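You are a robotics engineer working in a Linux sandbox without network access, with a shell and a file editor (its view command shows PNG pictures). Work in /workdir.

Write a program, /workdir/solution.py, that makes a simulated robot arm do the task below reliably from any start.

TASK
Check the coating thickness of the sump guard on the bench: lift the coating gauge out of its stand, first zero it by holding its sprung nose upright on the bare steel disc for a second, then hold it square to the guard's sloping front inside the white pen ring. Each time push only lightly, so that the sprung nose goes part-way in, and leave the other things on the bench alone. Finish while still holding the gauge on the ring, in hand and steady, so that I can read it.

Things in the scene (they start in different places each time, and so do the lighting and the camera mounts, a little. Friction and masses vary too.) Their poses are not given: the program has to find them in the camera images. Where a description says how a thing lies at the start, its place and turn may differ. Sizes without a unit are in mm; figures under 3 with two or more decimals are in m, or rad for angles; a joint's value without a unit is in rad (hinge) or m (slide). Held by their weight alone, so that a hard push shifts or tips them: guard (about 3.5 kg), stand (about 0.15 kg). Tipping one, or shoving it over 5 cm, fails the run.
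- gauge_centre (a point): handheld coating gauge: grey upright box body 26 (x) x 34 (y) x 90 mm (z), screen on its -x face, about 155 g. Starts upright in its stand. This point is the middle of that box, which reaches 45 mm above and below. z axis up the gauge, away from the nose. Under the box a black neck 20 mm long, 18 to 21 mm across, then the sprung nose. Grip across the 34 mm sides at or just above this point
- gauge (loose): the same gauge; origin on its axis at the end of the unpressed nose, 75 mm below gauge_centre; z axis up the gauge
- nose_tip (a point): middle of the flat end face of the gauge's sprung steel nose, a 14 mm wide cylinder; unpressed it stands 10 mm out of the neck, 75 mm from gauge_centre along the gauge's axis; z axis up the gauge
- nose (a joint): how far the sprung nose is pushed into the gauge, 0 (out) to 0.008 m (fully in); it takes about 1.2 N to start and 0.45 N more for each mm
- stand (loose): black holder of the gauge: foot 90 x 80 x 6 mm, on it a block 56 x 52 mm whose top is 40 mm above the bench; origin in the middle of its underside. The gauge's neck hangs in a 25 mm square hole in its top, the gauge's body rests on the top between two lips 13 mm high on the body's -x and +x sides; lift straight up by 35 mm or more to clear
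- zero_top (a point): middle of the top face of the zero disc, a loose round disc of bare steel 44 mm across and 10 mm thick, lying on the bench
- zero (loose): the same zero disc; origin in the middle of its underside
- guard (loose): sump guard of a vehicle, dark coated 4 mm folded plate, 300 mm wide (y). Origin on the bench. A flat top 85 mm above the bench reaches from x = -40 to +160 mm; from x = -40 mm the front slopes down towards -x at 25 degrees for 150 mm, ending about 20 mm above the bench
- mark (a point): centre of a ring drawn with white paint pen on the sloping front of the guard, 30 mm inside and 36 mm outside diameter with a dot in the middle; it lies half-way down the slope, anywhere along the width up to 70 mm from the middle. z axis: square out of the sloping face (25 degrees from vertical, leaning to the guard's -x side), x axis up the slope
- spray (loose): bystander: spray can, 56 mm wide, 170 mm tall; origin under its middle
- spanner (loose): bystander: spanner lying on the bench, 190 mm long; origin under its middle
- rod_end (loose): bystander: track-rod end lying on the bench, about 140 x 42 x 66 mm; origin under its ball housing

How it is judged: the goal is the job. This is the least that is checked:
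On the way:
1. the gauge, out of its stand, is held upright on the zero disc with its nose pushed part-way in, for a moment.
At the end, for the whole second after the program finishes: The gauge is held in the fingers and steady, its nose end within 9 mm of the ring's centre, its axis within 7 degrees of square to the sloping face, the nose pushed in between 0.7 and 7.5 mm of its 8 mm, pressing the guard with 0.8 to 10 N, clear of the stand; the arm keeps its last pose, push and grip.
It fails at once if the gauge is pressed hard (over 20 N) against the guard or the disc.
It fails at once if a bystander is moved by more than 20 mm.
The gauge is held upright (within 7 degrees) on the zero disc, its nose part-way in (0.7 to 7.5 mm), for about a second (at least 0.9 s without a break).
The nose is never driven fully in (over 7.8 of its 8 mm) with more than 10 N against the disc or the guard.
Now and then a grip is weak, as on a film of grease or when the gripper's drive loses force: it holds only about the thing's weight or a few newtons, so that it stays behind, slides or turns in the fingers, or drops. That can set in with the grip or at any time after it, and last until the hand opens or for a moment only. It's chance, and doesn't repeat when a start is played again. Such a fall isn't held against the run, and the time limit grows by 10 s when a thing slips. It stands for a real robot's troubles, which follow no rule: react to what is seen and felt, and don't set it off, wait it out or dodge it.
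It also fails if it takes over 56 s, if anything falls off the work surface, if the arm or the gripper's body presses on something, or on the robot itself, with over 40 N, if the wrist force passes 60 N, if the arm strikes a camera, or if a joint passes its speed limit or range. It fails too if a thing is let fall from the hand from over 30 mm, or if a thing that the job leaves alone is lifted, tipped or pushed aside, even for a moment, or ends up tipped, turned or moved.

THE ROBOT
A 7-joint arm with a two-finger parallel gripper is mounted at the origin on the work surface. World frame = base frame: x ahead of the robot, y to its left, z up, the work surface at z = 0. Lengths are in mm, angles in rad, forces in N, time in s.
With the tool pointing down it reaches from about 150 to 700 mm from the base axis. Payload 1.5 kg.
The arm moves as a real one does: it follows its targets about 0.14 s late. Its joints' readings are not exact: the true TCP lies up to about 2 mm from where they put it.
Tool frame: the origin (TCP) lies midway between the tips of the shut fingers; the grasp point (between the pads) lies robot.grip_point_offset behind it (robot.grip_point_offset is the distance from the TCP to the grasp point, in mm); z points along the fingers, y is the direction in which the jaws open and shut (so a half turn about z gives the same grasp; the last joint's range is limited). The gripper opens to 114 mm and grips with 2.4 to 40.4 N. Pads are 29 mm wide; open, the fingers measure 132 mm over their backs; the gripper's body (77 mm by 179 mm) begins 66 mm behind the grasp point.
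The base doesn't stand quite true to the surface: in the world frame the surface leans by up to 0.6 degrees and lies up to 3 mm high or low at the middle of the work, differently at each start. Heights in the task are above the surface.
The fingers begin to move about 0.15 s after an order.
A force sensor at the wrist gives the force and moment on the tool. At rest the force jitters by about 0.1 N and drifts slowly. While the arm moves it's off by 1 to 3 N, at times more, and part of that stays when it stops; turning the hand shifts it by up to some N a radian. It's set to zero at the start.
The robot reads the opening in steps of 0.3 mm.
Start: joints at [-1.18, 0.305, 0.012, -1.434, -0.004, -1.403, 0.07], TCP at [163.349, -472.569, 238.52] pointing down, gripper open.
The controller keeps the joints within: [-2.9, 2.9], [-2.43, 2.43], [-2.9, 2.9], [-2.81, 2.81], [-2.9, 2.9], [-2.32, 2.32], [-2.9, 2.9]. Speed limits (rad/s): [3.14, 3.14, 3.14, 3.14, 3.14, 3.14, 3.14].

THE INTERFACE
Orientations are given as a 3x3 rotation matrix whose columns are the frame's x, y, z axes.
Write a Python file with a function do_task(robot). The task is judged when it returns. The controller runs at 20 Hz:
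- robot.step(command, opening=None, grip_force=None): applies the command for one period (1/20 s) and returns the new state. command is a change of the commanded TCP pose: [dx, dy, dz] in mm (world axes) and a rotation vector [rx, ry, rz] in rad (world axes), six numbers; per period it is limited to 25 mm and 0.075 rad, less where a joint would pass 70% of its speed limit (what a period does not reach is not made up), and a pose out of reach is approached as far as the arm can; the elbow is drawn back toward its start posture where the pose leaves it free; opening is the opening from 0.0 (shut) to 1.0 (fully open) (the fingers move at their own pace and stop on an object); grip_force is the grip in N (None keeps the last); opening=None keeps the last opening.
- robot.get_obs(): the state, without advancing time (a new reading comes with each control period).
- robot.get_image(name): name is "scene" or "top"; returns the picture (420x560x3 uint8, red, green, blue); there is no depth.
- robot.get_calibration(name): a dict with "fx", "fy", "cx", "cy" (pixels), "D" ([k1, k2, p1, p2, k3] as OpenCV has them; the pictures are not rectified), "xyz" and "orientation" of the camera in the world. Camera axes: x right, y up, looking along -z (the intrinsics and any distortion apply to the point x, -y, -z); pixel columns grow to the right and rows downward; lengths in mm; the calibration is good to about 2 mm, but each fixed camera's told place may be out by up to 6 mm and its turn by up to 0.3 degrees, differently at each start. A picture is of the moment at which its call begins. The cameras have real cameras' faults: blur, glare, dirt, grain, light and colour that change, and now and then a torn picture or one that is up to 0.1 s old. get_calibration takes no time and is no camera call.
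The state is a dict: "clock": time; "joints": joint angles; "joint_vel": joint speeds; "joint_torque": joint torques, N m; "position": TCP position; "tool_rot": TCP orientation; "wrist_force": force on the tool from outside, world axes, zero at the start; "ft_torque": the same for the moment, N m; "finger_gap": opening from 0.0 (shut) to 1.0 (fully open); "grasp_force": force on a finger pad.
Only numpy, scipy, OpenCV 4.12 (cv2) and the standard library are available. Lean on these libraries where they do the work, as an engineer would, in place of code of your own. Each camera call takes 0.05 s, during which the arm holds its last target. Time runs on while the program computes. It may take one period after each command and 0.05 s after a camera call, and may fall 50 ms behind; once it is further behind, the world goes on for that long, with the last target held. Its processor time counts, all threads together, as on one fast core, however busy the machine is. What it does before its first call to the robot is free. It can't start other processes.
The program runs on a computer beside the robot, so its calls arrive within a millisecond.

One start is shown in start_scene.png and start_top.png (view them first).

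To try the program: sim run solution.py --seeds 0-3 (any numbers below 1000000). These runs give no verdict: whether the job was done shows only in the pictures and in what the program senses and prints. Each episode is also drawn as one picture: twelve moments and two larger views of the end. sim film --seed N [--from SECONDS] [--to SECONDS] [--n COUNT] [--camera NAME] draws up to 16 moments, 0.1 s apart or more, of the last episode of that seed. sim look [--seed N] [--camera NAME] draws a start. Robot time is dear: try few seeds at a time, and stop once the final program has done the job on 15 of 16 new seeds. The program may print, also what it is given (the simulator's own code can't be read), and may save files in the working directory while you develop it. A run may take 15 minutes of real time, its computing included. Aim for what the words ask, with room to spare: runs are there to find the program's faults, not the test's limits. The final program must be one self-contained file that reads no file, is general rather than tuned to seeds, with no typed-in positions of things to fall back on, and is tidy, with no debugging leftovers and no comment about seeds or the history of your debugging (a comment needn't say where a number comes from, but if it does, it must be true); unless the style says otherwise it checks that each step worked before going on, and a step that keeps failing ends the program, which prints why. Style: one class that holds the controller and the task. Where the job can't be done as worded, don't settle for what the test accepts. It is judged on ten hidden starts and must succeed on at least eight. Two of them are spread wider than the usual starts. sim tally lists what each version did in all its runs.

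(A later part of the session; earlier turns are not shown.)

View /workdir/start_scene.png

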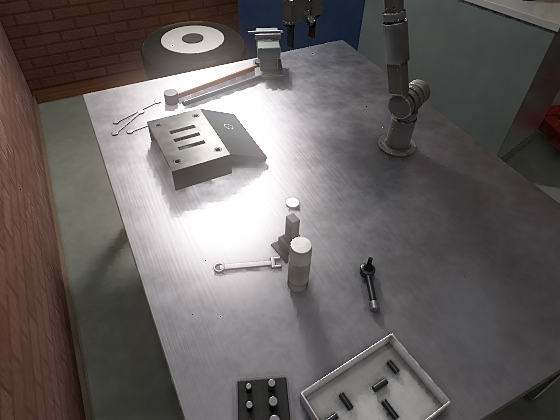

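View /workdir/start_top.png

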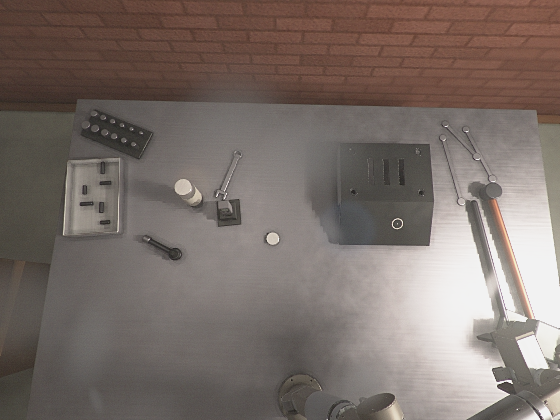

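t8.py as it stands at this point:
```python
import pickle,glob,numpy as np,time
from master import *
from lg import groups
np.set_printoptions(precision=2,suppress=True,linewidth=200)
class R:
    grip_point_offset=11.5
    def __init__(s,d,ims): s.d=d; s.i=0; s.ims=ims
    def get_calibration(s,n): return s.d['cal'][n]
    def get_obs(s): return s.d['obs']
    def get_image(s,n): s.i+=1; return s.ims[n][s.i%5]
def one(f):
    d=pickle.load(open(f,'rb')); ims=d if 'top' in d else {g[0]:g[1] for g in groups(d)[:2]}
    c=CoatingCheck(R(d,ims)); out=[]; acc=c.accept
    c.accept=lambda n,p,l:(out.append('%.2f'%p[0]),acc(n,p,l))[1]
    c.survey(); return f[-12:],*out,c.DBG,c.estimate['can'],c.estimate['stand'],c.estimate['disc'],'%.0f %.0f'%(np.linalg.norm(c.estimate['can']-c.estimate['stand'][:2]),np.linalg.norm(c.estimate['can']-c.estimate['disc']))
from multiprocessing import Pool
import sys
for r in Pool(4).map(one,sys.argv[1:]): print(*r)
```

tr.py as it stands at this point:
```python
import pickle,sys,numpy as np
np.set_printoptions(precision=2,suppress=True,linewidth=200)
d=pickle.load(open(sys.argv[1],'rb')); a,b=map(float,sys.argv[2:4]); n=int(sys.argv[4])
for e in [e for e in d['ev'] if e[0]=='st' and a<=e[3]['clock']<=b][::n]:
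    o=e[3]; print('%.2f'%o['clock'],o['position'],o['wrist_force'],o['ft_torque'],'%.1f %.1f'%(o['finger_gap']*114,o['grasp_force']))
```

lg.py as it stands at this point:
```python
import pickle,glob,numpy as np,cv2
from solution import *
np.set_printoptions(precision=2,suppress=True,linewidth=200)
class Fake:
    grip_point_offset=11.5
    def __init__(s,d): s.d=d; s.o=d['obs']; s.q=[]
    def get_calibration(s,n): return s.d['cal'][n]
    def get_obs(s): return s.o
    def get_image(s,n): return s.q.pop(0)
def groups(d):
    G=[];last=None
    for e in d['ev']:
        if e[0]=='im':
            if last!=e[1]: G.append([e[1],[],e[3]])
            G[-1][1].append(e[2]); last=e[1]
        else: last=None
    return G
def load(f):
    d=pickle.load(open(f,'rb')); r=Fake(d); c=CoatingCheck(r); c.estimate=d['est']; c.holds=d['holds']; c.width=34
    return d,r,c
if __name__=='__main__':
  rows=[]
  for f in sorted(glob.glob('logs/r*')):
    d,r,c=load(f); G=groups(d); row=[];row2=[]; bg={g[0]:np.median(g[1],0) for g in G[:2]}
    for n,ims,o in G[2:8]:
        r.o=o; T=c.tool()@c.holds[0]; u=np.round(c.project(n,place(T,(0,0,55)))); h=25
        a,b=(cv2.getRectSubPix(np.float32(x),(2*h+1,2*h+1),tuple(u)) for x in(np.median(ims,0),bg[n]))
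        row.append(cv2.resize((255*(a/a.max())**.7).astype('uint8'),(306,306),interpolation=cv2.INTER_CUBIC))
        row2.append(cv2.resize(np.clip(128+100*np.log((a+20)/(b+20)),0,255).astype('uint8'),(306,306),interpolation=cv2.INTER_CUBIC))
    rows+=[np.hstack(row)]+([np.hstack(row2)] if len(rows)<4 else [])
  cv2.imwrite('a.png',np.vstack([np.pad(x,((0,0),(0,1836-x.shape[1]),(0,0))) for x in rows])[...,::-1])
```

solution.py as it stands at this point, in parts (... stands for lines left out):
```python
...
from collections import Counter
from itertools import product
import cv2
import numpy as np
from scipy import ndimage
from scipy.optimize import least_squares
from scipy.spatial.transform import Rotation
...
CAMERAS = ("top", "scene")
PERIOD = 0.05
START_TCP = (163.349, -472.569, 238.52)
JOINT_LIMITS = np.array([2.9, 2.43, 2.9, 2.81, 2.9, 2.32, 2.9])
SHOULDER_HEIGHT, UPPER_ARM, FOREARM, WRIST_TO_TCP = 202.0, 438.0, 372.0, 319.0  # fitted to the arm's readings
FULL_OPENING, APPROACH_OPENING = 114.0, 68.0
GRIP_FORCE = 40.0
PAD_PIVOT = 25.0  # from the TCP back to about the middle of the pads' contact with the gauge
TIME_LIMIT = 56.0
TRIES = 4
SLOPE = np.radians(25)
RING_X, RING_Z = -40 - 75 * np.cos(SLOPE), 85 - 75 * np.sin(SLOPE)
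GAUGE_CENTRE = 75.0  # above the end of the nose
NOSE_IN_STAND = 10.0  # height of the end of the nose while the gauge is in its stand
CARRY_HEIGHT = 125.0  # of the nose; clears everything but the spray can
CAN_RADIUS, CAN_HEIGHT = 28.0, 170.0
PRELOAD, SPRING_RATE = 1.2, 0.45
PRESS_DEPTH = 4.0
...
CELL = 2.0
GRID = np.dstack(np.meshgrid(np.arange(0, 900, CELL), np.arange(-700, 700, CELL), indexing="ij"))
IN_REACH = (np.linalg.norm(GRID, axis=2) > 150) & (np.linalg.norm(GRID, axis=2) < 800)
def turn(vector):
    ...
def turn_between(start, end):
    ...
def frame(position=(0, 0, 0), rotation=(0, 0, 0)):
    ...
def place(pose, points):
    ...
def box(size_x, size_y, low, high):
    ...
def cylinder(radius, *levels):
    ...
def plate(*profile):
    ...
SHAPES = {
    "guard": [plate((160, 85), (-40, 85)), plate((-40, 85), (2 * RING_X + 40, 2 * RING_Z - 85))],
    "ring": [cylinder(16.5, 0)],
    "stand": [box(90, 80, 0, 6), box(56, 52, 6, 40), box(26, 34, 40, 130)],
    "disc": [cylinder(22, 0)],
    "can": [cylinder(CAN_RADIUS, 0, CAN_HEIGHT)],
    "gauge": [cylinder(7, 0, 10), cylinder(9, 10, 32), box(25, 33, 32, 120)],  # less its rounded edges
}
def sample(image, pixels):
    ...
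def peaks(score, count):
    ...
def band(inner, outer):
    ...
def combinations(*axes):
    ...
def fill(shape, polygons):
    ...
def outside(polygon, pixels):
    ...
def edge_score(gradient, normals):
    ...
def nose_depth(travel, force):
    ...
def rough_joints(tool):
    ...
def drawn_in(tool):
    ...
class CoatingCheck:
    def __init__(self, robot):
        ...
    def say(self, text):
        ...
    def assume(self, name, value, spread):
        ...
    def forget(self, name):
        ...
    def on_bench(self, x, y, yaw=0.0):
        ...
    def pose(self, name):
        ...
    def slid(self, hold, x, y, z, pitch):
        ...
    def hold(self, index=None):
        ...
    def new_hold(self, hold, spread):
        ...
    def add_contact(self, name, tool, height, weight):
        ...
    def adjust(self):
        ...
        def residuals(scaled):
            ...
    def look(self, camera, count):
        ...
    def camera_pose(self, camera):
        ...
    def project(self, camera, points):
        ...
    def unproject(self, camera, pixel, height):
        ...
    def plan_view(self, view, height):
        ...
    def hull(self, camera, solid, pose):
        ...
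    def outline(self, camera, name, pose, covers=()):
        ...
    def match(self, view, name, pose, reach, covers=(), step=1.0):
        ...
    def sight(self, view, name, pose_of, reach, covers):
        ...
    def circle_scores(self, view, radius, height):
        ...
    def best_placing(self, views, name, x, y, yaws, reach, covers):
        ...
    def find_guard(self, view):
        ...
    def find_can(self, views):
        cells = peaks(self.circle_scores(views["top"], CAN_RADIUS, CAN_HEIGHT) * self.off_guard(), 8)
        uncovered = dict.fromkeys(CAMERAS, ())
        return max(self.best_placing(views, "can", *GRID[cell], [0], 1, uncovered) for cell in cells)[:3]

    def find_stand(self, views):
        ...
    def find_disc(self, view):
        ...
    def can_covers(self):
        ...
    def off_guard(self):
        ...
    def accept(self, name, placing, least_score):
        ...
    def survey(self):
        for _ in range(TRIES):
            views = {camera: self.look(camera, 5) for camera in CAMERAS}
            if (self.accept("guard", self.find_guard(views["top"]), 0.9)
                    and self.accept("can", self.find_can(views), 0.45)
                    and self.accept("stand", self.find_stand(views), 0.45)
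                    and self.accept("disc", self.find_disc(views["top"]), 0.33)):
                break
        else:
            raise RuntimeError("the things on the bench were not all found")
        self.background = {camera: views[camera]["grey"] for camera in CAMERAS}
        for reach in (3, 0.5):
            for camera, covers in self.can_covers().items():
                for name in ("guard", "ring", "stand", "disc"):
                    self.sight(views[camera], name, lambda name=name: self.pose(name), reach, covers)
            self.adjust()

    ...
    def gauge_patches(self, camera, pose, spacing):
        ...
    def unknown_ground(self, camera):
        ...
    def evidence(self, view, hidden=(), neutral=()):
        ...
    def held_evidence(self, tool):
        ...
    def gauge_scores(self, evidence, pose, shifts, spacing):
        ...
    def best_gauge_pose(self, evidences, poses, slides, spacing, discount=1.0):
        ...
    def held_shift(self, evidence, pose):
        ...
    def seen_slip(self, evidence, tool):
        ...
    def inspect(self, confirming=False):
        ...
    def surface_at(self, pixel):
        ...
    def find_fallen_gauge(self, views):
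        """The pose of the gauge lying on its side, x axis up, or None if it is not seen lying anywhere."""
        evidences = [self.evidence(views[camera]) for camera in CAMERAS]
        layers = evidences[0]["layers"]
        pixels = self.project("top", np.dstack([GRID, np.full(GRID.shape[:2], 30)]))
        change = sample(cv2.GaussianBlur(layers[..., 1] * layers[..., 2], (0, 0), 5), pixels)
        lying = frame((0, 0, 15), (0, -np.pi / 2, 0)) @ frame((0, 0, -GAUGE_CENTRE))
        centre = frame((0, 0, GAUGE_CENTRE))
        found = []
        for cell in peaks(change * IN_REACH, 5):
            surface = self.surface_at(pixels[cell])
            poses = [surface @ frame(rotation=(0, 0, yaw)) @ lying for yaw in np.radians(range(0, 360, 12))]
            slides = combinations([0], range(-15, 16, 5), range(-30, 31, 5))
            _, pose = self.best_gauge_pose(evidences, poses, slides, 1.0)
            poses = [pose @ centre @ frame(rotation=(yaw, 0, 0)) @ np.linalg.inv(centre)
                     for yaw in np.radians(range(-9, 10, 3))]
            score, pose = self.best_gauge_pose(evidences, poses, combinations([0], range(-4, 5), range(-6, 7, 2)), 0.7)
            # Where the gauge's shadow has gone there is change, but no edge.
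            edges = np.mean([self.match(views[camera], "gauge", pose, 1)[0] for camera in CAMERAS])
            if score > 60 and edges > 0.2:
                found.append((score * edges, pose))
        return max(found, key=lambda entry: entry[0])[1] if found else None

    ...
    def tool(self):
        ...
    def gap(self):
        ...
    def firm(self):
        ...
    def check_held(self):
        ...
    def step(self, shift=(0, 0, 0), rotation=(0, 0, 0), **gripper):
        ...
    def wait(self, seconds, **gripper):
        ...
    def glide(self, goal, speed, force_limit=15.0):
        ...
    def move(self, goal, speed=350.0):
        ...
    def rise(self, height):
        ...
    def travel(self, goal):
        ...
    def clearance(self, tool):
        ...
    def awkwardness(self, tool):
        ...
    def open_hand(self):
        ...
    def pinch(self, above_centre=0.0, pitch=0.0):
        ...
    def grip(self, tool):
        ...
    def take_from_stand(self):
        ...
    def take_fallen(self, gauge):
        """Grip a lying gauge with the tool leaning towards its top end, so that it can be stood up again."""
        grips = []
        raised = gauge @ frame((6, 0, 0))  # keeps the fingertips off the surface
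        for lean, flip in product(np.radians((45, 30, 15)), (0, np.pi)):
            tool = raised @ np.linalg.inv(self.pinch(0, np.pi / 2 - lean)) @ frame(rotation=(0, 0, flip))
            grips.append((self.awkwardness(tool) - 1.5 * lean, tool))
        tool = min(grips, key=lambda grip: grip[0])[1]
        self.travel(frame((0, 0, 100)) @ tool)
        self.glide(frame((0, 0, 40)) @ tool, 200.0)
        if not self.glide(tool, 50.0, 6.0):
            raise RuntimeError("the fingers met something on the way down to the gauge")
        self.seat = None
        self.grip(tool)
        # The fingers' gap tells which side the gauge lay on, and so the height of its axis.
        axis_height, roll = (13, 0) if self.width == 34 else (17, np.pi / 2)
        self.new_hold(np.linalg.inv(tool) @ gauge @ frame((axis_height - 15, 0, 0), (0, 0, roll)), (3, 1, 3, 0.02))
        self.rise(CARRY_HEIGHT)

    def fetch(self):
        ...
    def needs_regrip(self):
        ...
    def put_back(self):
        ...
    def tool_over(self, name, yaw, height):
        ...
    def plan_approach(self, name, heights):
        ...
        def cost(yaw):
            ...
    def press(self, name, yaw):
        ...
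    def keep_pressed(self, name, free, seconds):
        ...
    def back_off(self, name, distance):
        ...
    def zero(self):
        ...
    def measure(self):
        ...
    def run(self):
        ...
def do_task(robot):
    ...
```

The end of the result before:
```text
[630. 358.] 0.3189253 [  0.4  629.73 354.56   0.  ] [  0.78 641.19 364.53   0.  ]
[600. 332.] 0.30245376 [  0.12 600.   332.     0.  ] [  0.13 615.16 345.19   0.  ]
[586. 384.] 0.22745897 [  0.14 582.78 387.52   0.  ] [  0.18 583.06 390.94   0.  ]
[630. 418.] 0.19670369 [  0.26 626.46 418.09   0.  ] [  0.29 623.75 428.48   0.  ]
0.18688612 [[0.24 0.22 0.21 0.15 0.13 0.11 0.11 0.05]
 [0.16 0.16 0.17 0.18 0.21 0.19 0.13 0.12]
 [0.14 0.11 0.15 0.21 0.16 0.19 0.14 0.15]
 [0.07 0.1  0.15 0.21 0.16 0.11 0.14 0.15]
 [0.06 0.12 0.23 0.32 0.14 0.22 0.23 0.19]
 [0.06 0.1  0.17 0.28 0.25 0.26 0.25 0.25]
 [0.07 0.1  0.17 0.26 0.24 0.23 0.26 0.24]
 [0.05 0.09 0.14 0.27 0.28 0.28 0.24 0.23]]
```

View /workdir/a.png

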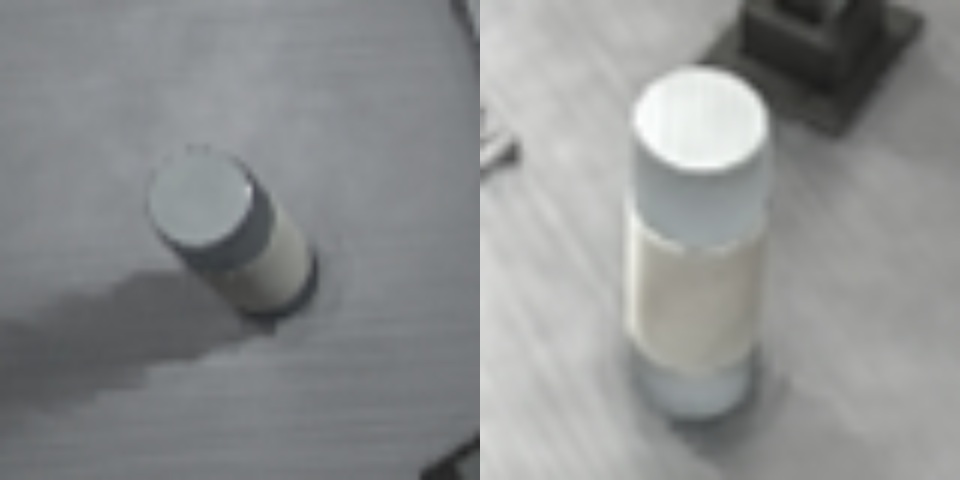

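```bash
cd /workdir; python3 - <<'E'
s=open('master.py').read()
def rep(a,b):
    global s
    assert a in s,a
    s=s.replace(a,b)
rep("self.off_guard(), 60)","self.off_guard(), 40)")
rep("*GRID[cell], [0], 1, uncovered)","*GRID[cell], [0], 7, uncovered)")
rep("self.find_can(views), 0.5)","self.find_can(views), 0.45)")
rep('''        for cell in peaks(change * IN_REACH, 5):''','''        clear_of_arm = GRID[..., 0] > self.home[0, 3] + 45
        for cell in peaks(change * IN_REACH * clear_of_arm, 5):''')
open('master.py','w').write(s)
E
OMP_NUM_THREADS=1 python3 t8.py data/* logs/r* old/r218[01]* | awk '{printf "%s %s %s %s %s %s %s | ", $1,$2,$3,$4,$5,$(NF-1),$NF; if(NR%3==0)print ""}'; echo; mv logs/* old/; (cat master.py wrap.txt hook_drop.txt; echo "DELAYS=[1.4,1.8]") > dev.py; sim run dev.py --seeds 16-19 > o.txt; grep -v "DBG shift\|drawn" o.txt | cut -c1-190
```

```text
000_14398.pk 1.61 1.09 0.91 0.52 365 135 | 001_17223.pk 1.60 1.01 0.84 0.56 408 223 | 002_18075.pk 1.58 0.82 0.93 0.65 166 301 | 
003_21457.pk 1.64 0.97 0.86 0.60 239 154 | 004_87244.pk 1.58 0.98 0.89 0.67 147 280 | 005_92867.pk 1.60 1.06 0.75 0.51 216 234 | 
006_93018.pk 1.58 1.09 0.94 0.56 212 192 | 007_94218.pk 1.59 1.10 0.89 0.57 313 304 | 008_16680.pk 1.69 0.97 0.94 0.69 278 288 | 
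009_19780.pk 1.54 1.15 0.83 0.56 204 328 | 010_22065.pk 1.68 1.11 0.93 0.61 226 190 | 011_23395.pk 1.58 1.06 1.00 0.50 350 133 | 
012_46229.pk 1.66 1.18 0.85 0.59 380 250 | 013_50820.pk 1.59 1.00 1.03 0.61 402 372 | 014_51176.pk 1.57 0.99 0.96 0.56 179 275 | 
015_56531.pk 1.66 0.92 0.94 0.54 353 84 | 016_71424.pk 1.36 0.93 0.79 0.60 176 271 | 017_80891.pk 1.70 0.78 0.81 0.62 193 318 | 
018_81912.pk 1.68 0.90 1.01 0.62 228 301 | 019_86501.pk 1.68 1.16 0.98 0.60 321 245 | /020_2125.pk 1.62 0.93 0.97 0.55 144 358 | 
/021_8022.pk 1.61 0.95 0.82 0.54 202 346 | 022_12472.pk 1.63 1.10 0.93 0.62 306 326 | 023_13163.pk 1.64 1.08 0.92 0.57 329 223 | 
024_27101.pk 1.65 1.04 1.00 0.60 318 313 | 025_33824.pk 1.52 1.02 0.93 0.60 320 211 | 026_36587.pk 1.61 0.90 0.96 0.51 258 350 | 
027_39422.pk 1.56 0.94 1.00 0.53 124 298 | 218510094.pk 1.55 0.96 0.97 0.57 178 274 | 218512121.pk 1.66 1.18 0.87 0.59 380 250 | 
218520437.pk 1.66 0.92 0.95 0.53 354 84 | 218524907.pk 1.62 1.02 1.05 0.60 405 376 | 218025869.pk 1.61 1.08 0.87 0.56 351 265 | 
218033915.pk 1.68 1.09 0.92 0.58 214 218 | 218037861.pk 1.63 0.85 0.88 0.63 210 334 | 218039189.pk 1.65 0.92 0.84 0.53 286 301 | 
218125087.pk 1.58 1.08 1.06 0.66 287 387 | 218137845.pk 1.62 0.88 0.92 0.49 304 274 | 218137994.pk 1.71 1.13 0.84 0.63 296 316 | 
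218160155.pk 1.72 1.01 0.90 0.63 229 212 | 
seed 16: ran (51.38 s, 2.58 s of it while the program computed)
  peaks (forces smoothed over 0.04 s; joint_speed as a share of its limit): {'wrist_N': 29.06, 'joint_speed': 0.46}
  printed:
      8.2 s  holding the gauge: 34 mm, 1.7 N
    drop at 10.025
     10.1 s  DBG unmoved 499 moved 492 edges 0.47 0.45 shift [ 0.51 -0.   -4.  ] 1
     10.8 s  zero: the gauge has slipped out of the fingers
     16.5 s  DBG fallen -37 0.08 [ 148.11 -597.65   17.25] [ 0.91  0.41 -0.  ]
     16.6 s  DBG fallen 1609 0.29 [425.46 277.36  12.55] [ 0.31  0.95 -0.01]
     16.8 s  DBG fallen 111 0.02 [ 130.07 -516.08   16.88] [ 0.54  0.84 -0.  ]
     16.9 s  DBG fallen 97 0.02 [ 133.24 -397.06   16.29] [ 0.54  0.84 -0.  ]
     17.1 s  DBG fallen 409 0.07 [635.97 455.75  11.37] [-0.54 -0.84  0.  ]
     17.3 s  the gauge lies on its side; picking it up
     25.4 s  holding the gauge: 26 mm, 8.5 N
     29.2 s  DBG unmoved 929 moved 987 edges 0.28 0.38 shift [-14.75   0.     0.67] -6
     34.8 s  zero: did not feel the nose spring on the disc
     36.2 s  DBG unmoved 960 moved 1004 edges 0.29 0.36 shift [-16.87  -0.     0.15] -7
     41.9 s  zero: did not feel the nose spring on the disc
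     43.3 s  DBG unmoved 873 moved 932 edges 0.30 0.38 shift [-13.84   0.    -2.32] -7
     49.1 s  zero: did not feel the nose spring on the disc
    Stopped: zero failed 4 times, last because did not feel the nose spring on the disc
    logs/r218773142.pk after 1 s: dF [-0.34  0.08 -0.09] gap 25.9 hold [array([-0.17,  0.11,  2.79,  0.  ])] nose in ring [-141.14  533.46   50.95]
seed 17: ran (52.56 s, 2.76 s of it while the program computed)
  peaks (forces smoothed over 0.04 s; joint_speed as a share of its limit): {'wrist_N': 13.74, 'joint_speed': 0.46}
  printed:
      8.1 s  holding the gauge: 34 mm, 1.6 N
    drop at 9.866700000000002
     10.4 s  DBG unmoved 184 moved 195 edges 0.33 0.34 shift [-0.66  0.    5.08] 2
     10.9 s  zero: the gauge has slipped out of the fingers
     16.6 s  DBG fallen 1033 0.29 [286.62 468.41  15.47] [ 0.26 -0.97 -0.  ]
     16.7 s  DBG fallen 523 0.11 [315.7  449.61  15.45] [ 0.1  -0.99 -0.  ]
     16.9 s  DBG fallen 632 0.05 [476.13 281.19  15.11] [-0.26  0.97  0.  ]
     17.0 s  DBG fallen -80 0.11 [ 199.97 -559.16   11.88] [-0.21 -0.98 -0.  ]
     17.2 s  DBG fallen -343 0.14 [ 164.07 -814.95   10.96] [0.36 0.93 0.  ]
     17.4 s  the gauge lies on its side; picking it up
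     25.3 s  holding the gauge: 34 mm, 7.4 N
     29.7 s  DBG unmoved -59 moved 98 edges 0.29 0.01 shift [17.91  0.   56.33] 24
     35.6 s  zero: did not feel the nose spring on the disc
     37.0 s  DBG unmoved -48 moved 78 edges 0.26 0.01 shift [11.01 -0.   59.31] 23
     42.9 s  zero: did not feel the nose spring on the disc
     44.4 s  DBG unmoved -77 moved 76 edges 0.30 0.03 shift [10.09  0.   58.94] 23
     50.3 s  zero: did not feel the nose spring on the disc
    Stopped: zero failed 4 times, last because did not feel the nose spring on the disc
    logs/r218768278.pk after 1 s: dF [-0.13  0.3   0.02] gap 33.9 hold [array([0., 0., 0., 0.])] nose in ring [-260.27  487.9   100.44]
seed 18: ran (27.72 s, 1.82 s of it while the program computed)
  peaks (forces smoothed over 0.04 s; joint_speed as a share of its limit): {'wrist_N': 3.08, 'joint_speed': 0.39}
  printed:
      8.1 s  holding the gauge: 34 mm, 1.6 N
    drop at 9.850000000000001
     10.2 s  DBG unmoved 321 moved 322 edges 0.20 0.19 shift [ 1.53 -0.   -3.01] 1
     14.6 s  touched the disc +1.1 mm beyond where it was expected
     15.9 s  held on the disc with 3.3 N
     17.4 s  DBG unmoved 287 moved 284 edges 0.20 0.20 shift [ 1.54  0.   -2.01] 1
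     19.9 s  DBG unmoved 855 moved 847 edges 0.30 0.23 shift [ 7.73 -0.   -1.36] 5
     21.1 s  DBG unmoved 354 moved 356 edges 0.25 0.30 shift [-4.68  0.   -0.02] -3
     24.5 s  touched the ring +0.6 mm beyond where it was expected
     25.0 s  held on the ring with 3.1 N
     25.4 s  DBG unmoved 255 moved 254 edges 0.28 0.27 shift [ 1.54 -0.   -1.05] 1
     25.4 s  the gauge is on the ring and can be read
    logs/r218706306.pk after 1 s: dF [-0.61  0.39 -0.46] gap 33.9 hold [array([ 2.08,  0.01, -1.27,  0.  ])] nose in ring [-0.13  0.42 -4.3 ]
seed 19: ran (53.06 s, 4.71 s of it while the program computed)
  peaks (forces smoothed over 0.04 s; joint_speed as a share of its limit): {'wrist_N': 1.97, 'joint_speed': 0.43}
  printed:
      7.7 s  holding the gauge: 34 mm, 1.0 N
    drop at 9.05
      9.8 s  zero: the grip has gone weak
      9.8 s  put_back: the gauge has slipped out of the fingers
     15.0 s  DBG fallen 2351 0.43 [704.74 208.82  14.86] [ 0.84 -0.54 -0.  ]
     15.1 s  DBG fallen -283 0.17 [ 108.98 -576.28   11.75] [ 0.99 -0.16 -0.  ]
     15.3 s  DBG fallen 702 0.03 [468.59 204.83  14.8 ] [0.05 1.   0.  ]
     15.4 s  DBG fallen -505 0.09 [ 207.24 -602.73   11.67] [ 0.21 -0.98 -0.  ]
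     15.5 s  DBG fallen -1088 0.21 [ 241.66 -628.29   11.58] [0.99 0.16 0.  ]
     15.7 s  the gauge lies on its side; picking it up
     19.6 s  fetch: the goal is beyond the arm's reach
     25.4 s  DBG fallen 2357 0.43 [704.74 208.82  14.86] [ 0.84 -0.54 -0.  ]
     25.5 s  DBG fallen -261 0.17 [ 108.98 -576.28   11.75] [ 0.99 -0.16 -0.  ]
     25.6 s  DBG fallen 725 0.03 [472.2  203.62  14.79] [-0.  1.  0.]
     25.8 s  DBG fallen -493 0.09 [ 226.99 -600.1    11.68] [-0.05 -1.   -0.  ]
     25.9 s  DBG fallen -1088 0.21 [ 241.66 -628.29   11.58] [0.99 0.16 0.  ]
     26.1 s  the gauge lies on its side; picking it up
     29.9 s  fetch: the goal is beyond the arm's reach
     35.7 s  DBG fallen 2357 0.43 [704.74 208.82  14.86] [ 0.84 -0.54 -0.  ]
     35.9 s  DBG fallen -267 0.17 [ 108.98 -576.28   11.75] [ 0.99 -0.16 -0.  ]
     36.0 s  DBG fallen 721 0.04 [472.2  203.62  14.79] [-0.  1.  0.]
     36.2 s  DBG fallen -485 0.09 [ 207.24 -602.73   11.67] [ 0.21 -0.98 -0.  ]
     36.3 s  DBG fallen -1089 0.20 [ 241.66 -628.29   11.58] [0.99 0.16 0.  ]
     36.5 s  the gauge lies on its side; picking it up
     40.4 s  fetch: the goal is beyond the arm's reach
     46.2 s  DBG fallen 2350 0.43 [704.74 208.82  14.86] [ 0.84 -0.54 -0.  ]
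     46.3 s  DBG fallen -258 0.17 [ 108.98 -576.28   11.75] [ 0.99 -0.16 -0.  ]
     46.5 s  DBG fallen 717 0.04 [472.2  203.62  14.79] [-0.  1.  0.]
     46.6 s  DBG fallen -487 0.10 [ 207.24 -602.73   11.67] [ 0.21 -0.98 -0.  ]
     46.7 s  DBG fallen -1093 0.20 [ 241.66 -628.29   11.58] [0.99 0.16 0.  ]
     46.9 s  the gauge lies on its side; picking it up
     50.8 s  fetch: the goal is beyond the arm's reach
    Stopped: fetch failed 4 times, last because the goal is beyond the arm's reach
    logs/r218769775.pk after 1 s: dF [ 0.09  0.   -0.29] gap 68.1 hold [array([0., 0., 0., 0.])] nose in ring [133.94 271.78 -69.69]
4 run
```

```bash
cd /workdir; python3 tr.py logs/r218773142.pk 22 27 3; python3 tr.py logs/r218768278.pk 22 27 4; cat > t10.py <<'E'
from lg import *
import master
rows=[]
for f in ('logs/r218773142.pk','logs/r218768278.pk'):
  d,r,c=load(f); G=groups(d); row=[]
  P={'logs/r218773142.pk':(440,330,10),'logs/r218768278.pk':(300,400,10)}[f]
  for n,ims,o in G[3:7]:
    r.o=o; tool=c.tool(); T=tool@c.hold(); held=o['finger_gap']<.4; u=np.round(c.project(n,place(T,(0,0,55)) if held else np.array(P,float))); h=35
    a=cv2.getRectSubPix(np.float32(np.mean(ims,0)),(2*h+1,)*2,tuple(u)); a=(a-a.min())/(np.percentile(a,97)-a.min())
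    im=cv2.resize(np.clip(240*a**.7,0,255).astype('uint8'),(497,497),interpolation=cv2.INTER_CUBIC)
    if held:
      for p in c.gauge_patches(n,T,.2)[0]: cv2.polylines(im,[cv2.convexHull(np.int32((p-u+35.5)*7))],True,(255,0,0))
    row.append(im)
  rows.append(np.hstack(row))
cv2.imwrite('a.png',np.vstack(rows)[...,::-1])
E
grep -v DBG master.py > solution.py; python3 t10.py
```

View /workdir/a.png

```text
22.01 [446.65 340.06  52.58] [-0.49  0.52 -0.93] [ 0.57 -0.15 -0.01] 68.1 0.0
22.16 [446.26 340.66  49.06] [0.24 0.89 0.02] [ 0.55 -0.15  0.  ] 68.1 0.0
22.31 [445.99 340.92  45.15] [ 0.25  0.6  -0.06] [ 0.55 -0.14  0.02] 68.1 0.0
22.46 [446.04 341.07  39.47] [-0.83  0.1  -0.33] [ 0.55 -0.14 -0.  ] 68.1 0.0
22.61 [446.24 341.23  32.74] [-0.28  0.96 -0.61] [ 0.54 -0.15 -0.01] 68.1 0.0
22.76 [446.23 341.16  25.6 ] [ 0.17  1.06 -0.49] [ 0.57 -0.16  0.01] 68.1 0.0
22.91 [446.14 341.06  19.01] [ 0.28  0.72 -0.42] [ 0.56 -0.17 -0.01] 68.1 0.0
23.06 [446.04 340.95  13.82] [ 0.13  0.65 -0.07] [ 0.53 -0.15  0.01] 68.1 0.0
23.21 [445.96 340.88  12.9 ] [2.02 2.57 5.45] [ 0.15 -0.03  0.11] 68.1 2.7
23.36 [445.95 340.93  12.89] [2.95 2.52 6.29] [ 0.07 -0.04  0.17] 67.8 3.3
23.51 [445.95 340.9   12.86] [2.74 2.58 6.34] [0.08 0.   0.13] 67.8 3.3
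23.66 [445.96 340.91  12.88] [2.9  2.5  6.49] [ 0.07 -0.    0.15] 67.8 3.3
23.81 [445.94 340.91  12.85] [2.82 2.55 6.39] [ 0.08 -0.01  0.16] 67.8 3.3
23.96 [445.94 340.91  12.86] [2.92 2.59 6.37] [ 0.08 -0.    0.14] 67.8 3.3
24.11 [442.91 341.65  12.86] [-1.22  1.54  5.82] [-0.13  0.26 -0.15] 55.8 3.0
24.26 [442.96 340.89  12.89] [-0.73  1.17  6.2 ] [-0.17  0.25 -0.13] 39.2 3.0
24.41 [443.17 340.57  12.89] [-0.65  1.12  5.67] [-0.15  0.23 -0.1 ] 25.9 40.5
24.56 [443.17 340.56  12.9 ] [-0.74  1.09  5.63] [-0.16  0.23 -0.1 ] 25.9 40.5
24.71 [443.17 340.56  12.9 ] [-0.84  1.27  5.65] [-0.15  0.24 -0.11] 25.9 40.5
24.86 [443.17 340.59  12.91] [-1.06  0.56  4.96] [-0.16  0.22 -0.12] 25.9 40.3
25.01 [443.34 340.66  13.03] [-1.38 -0.62  0.93] [ 0.16  0.1  -0.13] 25.9 40.5
25.16 [444.85 341.3   13.15] [-0.12  0.86 -1.07] [ 0.65 -0.18 -0.  ] 25.9 39.9
25.31 [445.45 340.83  14.17] [-0.16  0.87 -2.11] [ 0.77 -0.22  0.01] 25.9 39.9
25.46 [445.93 340.25  15.22] [-0.58  0.6  -1.92] [ 0.78 -0.23 -0.03] 25.9 39.9
25.61 [446.34 339.8   20.06] [-0.04  0.8  -2.34] [ 0.84 -0.25  0.02] 25.9 39.9
25.76 [446.77 339.73  36.73] [ 0.22  1.   -1.62] [ 0.8  -0.24  0.01] 25.9 39.9
25.91 [446.2  340.95  62.  ] [ 0.09  0.45 -1.99] [ 0.78 -0.24 -0.  ] 25.9 39.9
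26.06 [446.19 341.32  89.57] [-0.02  0.42 -2.18] [ 0.79 -0.23  0.03] 25.9 39.9
26.21 [446.27 341.25 112.31] [ 0.36  0.85 -1.52] [ 0.75 -0.21  0.01] 25.9 39.9
26.36 [446.2  341.12 123.12] [ 0.34  0.94 -2.26] [ 0.78 -0.22 -0.01] 25.9 39.9
26.51 [446.24 341.44 125.74] [ 0.01  1.02 -2.3 ] [ 0.79 -0.22  0.  ] 25.9 39.9
26.66 [444.61 341.16 127.48] [ 0.48  1.64 -2.52] [ 0.77 -0.23  0.03] 25.9 39.9
26.81 [443.06 339.74 130.76] [ 1.02  1.47 -1.32] [ 0.71 -0.22  0.03] 25.9 39.9
26.96 [442.67 335.38 135.33] [-0.19  0.89 -2.2 ] [ 0.62 -0.17  0.01] 25.9 39.9
22.02 [306.13 404.92  61.74] [-0.27  0.49 -0.82] [-0.56 -0.13  0.01] 68.1 0.0
22.22 [305.57 404.4   52.87] [0.33 0.41 0.76] [-0.54 -0.11  0.  ] 68.1 0.0
22.42 [304.42 404.29  46.34] [-0.27  0.13  0.79] [-0.52 -0.13 -0.01] 68.1 0.0
22.62 [304.16 403.97  37.13] [0.2  0.37 0.5 ] [-0.51 -0.1  -0.01] 68.1 0.0
22.82 [304.03 403.87  27.25] [0.26 0.47 0.83] [-0.51 -0.12 -0.01] 68.1 0.0
23.02 [303.98 403.82  18.83] [0.71 0.34 0.8 ] [-0.52 -0.11  0.01] 68.1 0.0
23.22 [303.94 403.78  14.2 ] [ 0.19 -1.07  2.86] [-0.46 -0.09  0.02] 68.1 0.9
23.42 [303.98 403.78  14.02] [-0.16 -0.61  5.81] [ 0.01 -0.03  0.08] 67.8 2.5
23.62 [303.93 403.77  14.01] [ 0.39 -0.03  6.4 ] [ 0.2  -0.12 -0.  ] 68.1 2.8
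23.82 [303.93 403.77  14.  ] [ 0.41 -0.23  6.23] [ 0.2  -0.13 -0.  ] 68.1 2.8
24.02 [304.96 404.04  14.01] [2.16 1.57 4.97] [ 0.25 -0.32 -0.2 ] 65.7 2.1
24.22 [307.45 403.85  14.01] [3.42 0.69 4.91] [ 0.16 -0.52 -0.42] 44.7 2.0
24.42 [306.9  403.89  13.98] [4.01 0.31 6.26] [ 0.3  -0.61 -0.55] 33.9 40.1
24.62 [306.91 403.87  13.97] [4.12 0.51 6.31] [ 0.34 -0.62 -0.55] 33.9 40.1
24.82 [306.47 403.73  14.03] [4.92 1.5  4.46] [ 0.25 -0.73 -0.6 ] 33.9 40.0
25.02 [300.11 402.28  16.14] [ 0.6   0.6  -1.34] [-0.7  -0.21 -0.03] 33.9 39.8
25.22 [299.88 403.36  18.59] [ 0.67  0.32 -1.23] [-0.76 -0.21 -0.02] 33.9 39.8
25.42 [301.57 403.2   20.26] [ 0.24  0.32 -1.51] [-0.74 -0.19  0.  ] 33.9 39.8
25.62 [303.71 402.92  34.53] [-0.06  0.1  -1.55] [-0.79 -0.21 -0.  ] 33.9 39.8
25.82 [304.2  402.93  67.59] [-0.5   0.4  -2.02] [-0.74 -0.2  -0.  ] 33.9 39.8
26.02 [302.58 404.09 103.57] [ 0.26  0.03 -0.28] [-0.66 -0.16  0.03] 33.9 39.8
26.22 [303.06 403.79 122.88] [ 0.88  0.17 -1.24] [-0.69 -0.19 -0.  ] 33.9 39.8
26.42 [303.18 402.08 125.2 ] [ 0.08  0.39 -1.53] [-0.75 -0.18  0.02] 33.9 39.8
26.62 [304.5  398.52 127.55] [ 0.48  0.86 -0.88] [-0.7  -0.18 -0.01] 33.9 39.8
26.82 [305.92 392.45 131.08] [ 0.05  0.92 -1.29] [-0.66 -0.15 -0.01] 33.9 39.8
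```

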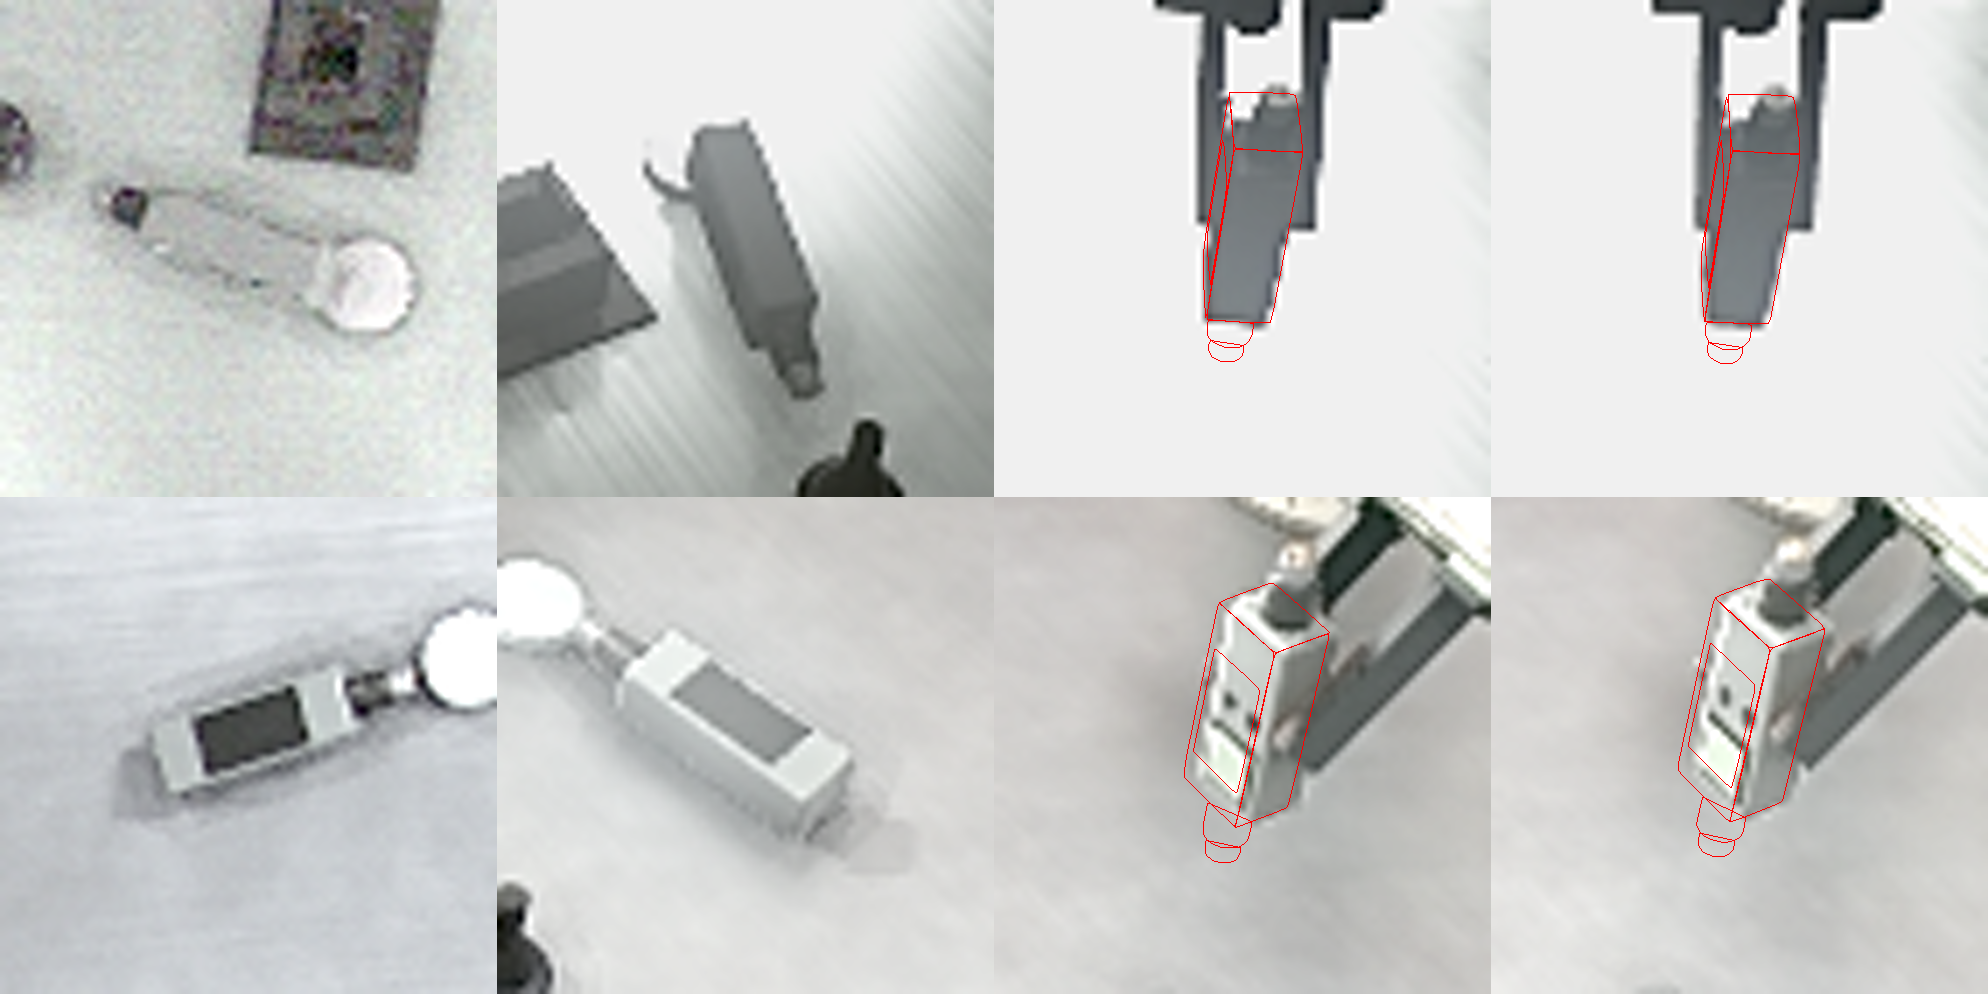

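```bash
cd /workdir; python3 - <<'E'
s=open('master.py').read()
def rep(a,b):
    global s
    assert a in s,a
    s=s.replace(a,b)
a=s.index("            _, pose = self.best_gauge_pose(evidences, poses, slides, 1.0)"); b=s.index("            # Where the gauge's shadow")
s=s[:a]+'''            score, rough = self.best_gauge_pose(evidences, poses, slides, 1.0)
            if score < 0:
                continue
            slides = combinations([0], range(-4, 5, 2), range(-8, 9, 2))
            ways_round = [self.best_gauge_pose(evidences, [rough @ swivel(way + yaw) for yaw in np.radians(range(-9, 10, 3))],
                                               slides, 0.7) for way in (0, np.pi)]
            score, pose = min(ways_round, key=lambda entry: neck_shade(entry[1]))
'''+s[b:]
rep('''        centre = frame((0, 0, GAUGE_CENTRE))
        found = []
''','''
        def swivel(angle):
            return frame((0, 0, GAUGE_CENTRE), (angle, 0, 0)) @ frame((0, 0, -GAUGE_CENTRE))

        def neck_shade(pose):  # the black neck tells one end from the other
            neck = place(pose, combinations([0], (-4, 0, 4), (16, 20, 24)))
            return sum(sample(view["log"], self.project(camera, neck)).mean() for camera, view in views.items())

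        found = []
''')
rep("gauge @ frame((6, 0, 0))","gauge @ frame((10, 0, 0))")
open('master.py','w').write(s)
E
grep -v DBG master.py > solution.py
cat > t11.py <<'E'
import lg,master,sys,numpy as np,cv2
lg.CoatingCheck=master.CoatingCheck
for f in sys.argv[1:]:
    d,r,c=lg.load(f); G=lg.groups(d); c.home[:3,3]=master.START_TCP; c.say=lambda t:None
    c.background={g[0]:np.median([cv2.cvtColor(i,cv2.COLOR_RGB2GRAY) for i in g[1]],0).astype('float32') for g in G[:2]}
    i=[k for k,g in enumerate(G) if g[0]=='top' and k>0][0]; V={}
    for n,ims,o in G[i:i+2]: r.q=list(ims); V[n]=c.look(n,3)
    p=c.find_fallen_gauge(V); print(f,None if p is None else (p[:3,3],p[:3,2]))
E
python3 t11.py logs/r218773142.pk logs/r218768278.pk logs/r218769775.pk old/r218520437.pk old/r218512121.pk old/r218524907.pk old/r218510094.pk
mv logs/* old/; (cat master.py wrap.txt hook_drop.txt; echo "DELAYS=[1.4,1.8]") > dev.py; sim run dev.py --seeds 16-17 > o.txt; grep -v "DBG shift\|drawn" o.txt | cut -c1-190
```

```text
logs/r218773142.pk (array([471.02, 418.56,  12.05]), array([-0.31, -0.95,  0.01]))
logs/r218768278.pk (array([325.45, 323.52,  15.04]), array([-0.26,  0.97,  0.  ]))
logs/r218769775.pk (array([704.74, 208.82,  14.86]), array([ 0.84, -0.54, -0.  ]))
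old/r218520437.pk (array([ 266.62, -190.79,   11.91]), array([ 1.  , -0.05, -0.  ]))
old/r218512121.pk None
old/r218524907.pk None
old/r218510094.pk None
seed 16: ran (52.33 s, 3.38 s of it while the program computed)
  peaks (forces smoothed over 0.04 s; joint_speed as a share of its limit): {'wrist_N': 35.06, 'joint_speed': 0.66}
  printed:
      8.4 s  holding the gauge: 34 mm, 1.7 N
    drop at 10.1667
     10.3 s  DBG unmoved 498 moved 499 edges 0.46 0.45 shift [ 0.51 -0.   -4.  ] 1
     10.9 s  zero: the gauge has slipped out of the fingers
     16.8 s  DBG fallen 2100 0.44 [447.45 436.71  11.8 ] [-0.5  -0.87  0.  ]
     17.1 s  DBG fallen 128 0.03 [ 128.97 -517.79   16.82] [ 0.54  0.84 -0.  ]
     17.2 s  DBG fallen 112 0.02 [ 128.69 -394.1    16.23] [ 0.59  0.81 -0.  ]
     17.4 s  DBG fallen 53 0.01 [ 135.71 -324.37   15.88] [ 0.5   0.87 -0.  ]
     17.6 s  the gauge lies on its side; picking it up
     25.6 s  holding the gauge: 34 mm, 1.9 N
     30.9 s  DBG unmoved 878 moved 962 edges 0.41 0.41 shift [-9.33 -0.   -1.17] 1
     32.3 s  DBG unmoved 965 moved 1048 edges 0.41 0.41 shift [-10.74  -0.    -1.15] 1
     37.7 s  touched the disc -5.8 mm beyond where it was expected
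     39.0 s  held on the disc with 2.7 N
     40.4 s  DBG unmoved 943 moved 916 edges 0.43 0.43 shift [ 2.15  0.   -4.94] 0
     44.5 s  DBG unmoved 345 moved 344 edges 0.31 0.32 shift [ 0.29 -0.   -4.53] -2
     45.6 s  DBG unmoved 260 moved 260 edges 0.37 0.38 shift [ 0.28  0.   -4.53] -2
     49.2 s  touched the ring +0.1 mm beyond where it was expected
     49.7 s  held on the ring with 3.1 N
     50.0 s  DBG unmoved 135 moved 143 edges 0.26 0.15 shift [-46.07  -0.     0.11] -15
     50.0 s  the gauge is on the ring and can be read
    logs/r218998914.pk after 1 s: dF [-0.03  0.01 -0.11] gap 33.6 hold [array([ 0.02,  0.08, -0.68, -0.  ])] nose in ring [ 0.29 -0.15 -3.88]
seed 17: stopped at 56.00 s: out of time (56.0 s, 5.62 s of it while the program computed)
  peaks (forces smoothed over 0.04 s; joint_speed as a share of its limit): {'wrist_N': 13.59, 'joint_speed': 0.46}
  printed:
      8.1 s  holding the gauge: 34 mm, 1.6 N
    drop at 9.8583
     10.4 s  DBG unmoved 180 moved 185 edges 0.33 0.37 shift [-3.  0.  6.] 0
     10.8 s  zero: the gauge has slipped out of the fingers
     16.5 s  DBG fallen 594 0.11 [362.43 358.12  15.2 ] [-0.16  0.99  0.  ]
     16.7 s  DBG fallen 229 0.08 [377.54 433.92  15.48] [-0.5  -0.87 -0.  ]
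     16.9 s  DBG fallen 524 0.05 [476.75 280.59  15.1 ] [-0.26  0.97  0.  ]
     17.2 s  DBG fallen 42 -0.01 [ 632.29 -387.27   13.07] [-0.26 -0.97 -0.  ]
     23.2 s  fetch: the fingers closed to 0 mm, which is not the gauge
     29.2 s  DBG fallen 589 0.12 [355.5  356.97  15.19] [-0.05  1.    0.  ]
     29.4 s  DBG fallen 214 0.08 [377.54 433.92  15.48] [-0.5  -0.87 -0.  ]
     29.6 s  DBG fallen 618 0.05 [476.75 280.59  15.1 ] [-0.26  0.97  0.  ]
     36.0 s  fetch: the fingers closed to 0 mm, which is not the gauge
     41.9 s  DBG fallen 571 0.12 [355.5  356.97  15.19] [-0.05  1.    0.  ]
     42.1 s  DBG fallen 199 0.11 [374.8  433.19  15.47] [-0.5  -0.87 -0.  ]
     42.3 s  DBG fallen 682 0.05 [476.75 280.59  15.1 ] [-0.26  0.97  0.  ]
     42.5 s  DBG fallen 81 -0.02 [ 707.27 -381.26   13.19] [-0.21 -0.98 -0.  ]
     48.7 s  fetch: the fingers closed to 0 mm, which is not the gauge
     54.6 s  DBG fallen 611 0.11 [362.43 358.12  15.2 ] [-0.16  0.99  0.  ]
     54.8 s  DBG fallen 239 0.09 [377.54 433.92  15.48] [-0.5  -0.87 -0.  ]
     55.0 s  DBG fallen 477 0.05 [476.75 280.59  15.1 ] [-0.26  0.97  0.  ]
2 run
```

```bash
cd /workdir; python3 - <<'E'
import pickle,numpy as np
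d=pickle.load(open('logs/r218998914.pk','rb'))
print([(round(e[3]['clock'],2),e[3]['position'].round(0).tolist(),e[3]['wrist_force'].round(1).tolist()) for e in d['ev'] if e[0]=='st' and np.linalg.norm(e[3]['wrist_force'])>6][:12])
E
python3 tr.py logs/r218998914.pk 10 12 2
```

View /workdir/pics/film_61_17.png

```bash
cd /workdir; grep drawn o.txt
```

```text
[(10.82, [431.0, 275.0, 128.0], [0.0, -0.2, 6.1]), (10.88, [435.0, 270.0, 125.0], [-0.8, -4.6, 33.6]), (10.93, [442.0, 269.0, 125.0], [-2.6, -1.7, 34.3]), (10.97, [449.0, 271.0, 125.0], [1.5, -1.7, 37.4]), (11.03, [449.0, 275.0, 126.0], [-0.9, -0.3, 31.2]), (11.07, [451.0, 278.0, 126.0], [2.6, 0.8, 33.5]), (11.12, [450.0, 277.0, 126.0], [1.0, -0.2, 34.4]), (11.18, [450.0, 277.0, 126.0], [1.4, 0.0, 33.3]), (11.22, [451.0, 274.0, 125.0], [3.0, -1.4, 32.3]), (11.28, [449.0, 272.0, 125.0], [-1.0, -2.7, 34.6]), (11.32, [449.0, 271.0, 124.0], [0.8, -3.2, 33.3]), (11.38, [449.0, 268.0, 123.0], [0.5, -5.4, 31.2])]
10.38 [431.2  275.34 188.35] [ 0.64  0.49 -1.76] [ 0.05 -0.04  0.  ] 33.6 40.0
10.47 [431.73 275.41 186.68] [ 0.77  0.99 -1.05] [ 0.07 -0.02 -0.  ] 33.6 40.0
10.57 [432.34 275.62 177.91] [0.83 0.33 1.92] [ 0.03 -0.03  0.  ] 37.0 0.0
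10.68 [432.13 275.82 159.32] [0.72 0.49 0.09] [ 0.04 -0.01 -0.  ] 35.2 0.0
10.78 [432.37 276.7  137.69] [ 0.23  1.56 -0.18] [ 0.1  -0.03  0.01] 25.3 0.0
10.88 [434.84 270.43 124.62] [-0.75 -4.63 33.56] [-1.43  0.24  0.04] 14.2 17.0
10.97 [448.59 271.16 125.35] [ 1.47 -1.67 37.4 ] [-0.53 -0.28 -0.02] 3.4 18.7
11.07 [450.76 277.56 125.63] [ 2.58  0.77 33.53] [-0.01 -0.53  0.01] 3.7 16.9
11.18 [450.35 276.66 125.51] [ 1.37  0.02 33.3 ] [-0.51 -0.38  0.01] 13.6 16.6
11.28 [448.74 271.83 124.66] [-0.98 -2.72 34.59] [-0.86  0.02 -0.01] 24.4 17.5
11.38 [448.54 267.71 122.9 ] [ 0.48 -5.35 31.19] [-1.98 -0.18 -0.02] 35.8 15.5
11.47 [431.96 271.18 106.81] [-5.1  -0.68 -3.18] [-0.13  0.55 -0.  ] 47.2 0.0
11.57 [432.13 276.84 103.76] [2.32 1.46 0.22] [ 0.15 -0.16  0.11] 58.3 0.0
11.68 [431.22 273.39 102.14] [ 0.53 -0.4  -0.26] [-0.01 -0.04  0.  ] 66.6 0.0
11.78 [428.86 273.14 102.72] [ 1.07  0.08 -0.52] [ 0.02 -0.03  0.02] 67.8 0.0
11.88 [427.41 273.1  108.77] [ 1.05  0.5  -0.75] [ 0.05 -0.05  0.01] 67.8 0.0
11.97 [429.98 275.01 123.01] [ 0.82  0.83 -0.46] [ 0.06 -0.08  0.01] 68.1 0.0
```

```text
The path /workdir/pics/film_61_17.png does not exist. Please provide a valid path.
```

```text
seed 16 drawn, picture: /workdir/pics/film_65_16.png
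seed 17 drawn, picture: /workdir/pics/film_65_17.png
```

View /workdir/pics/film_65_17.png

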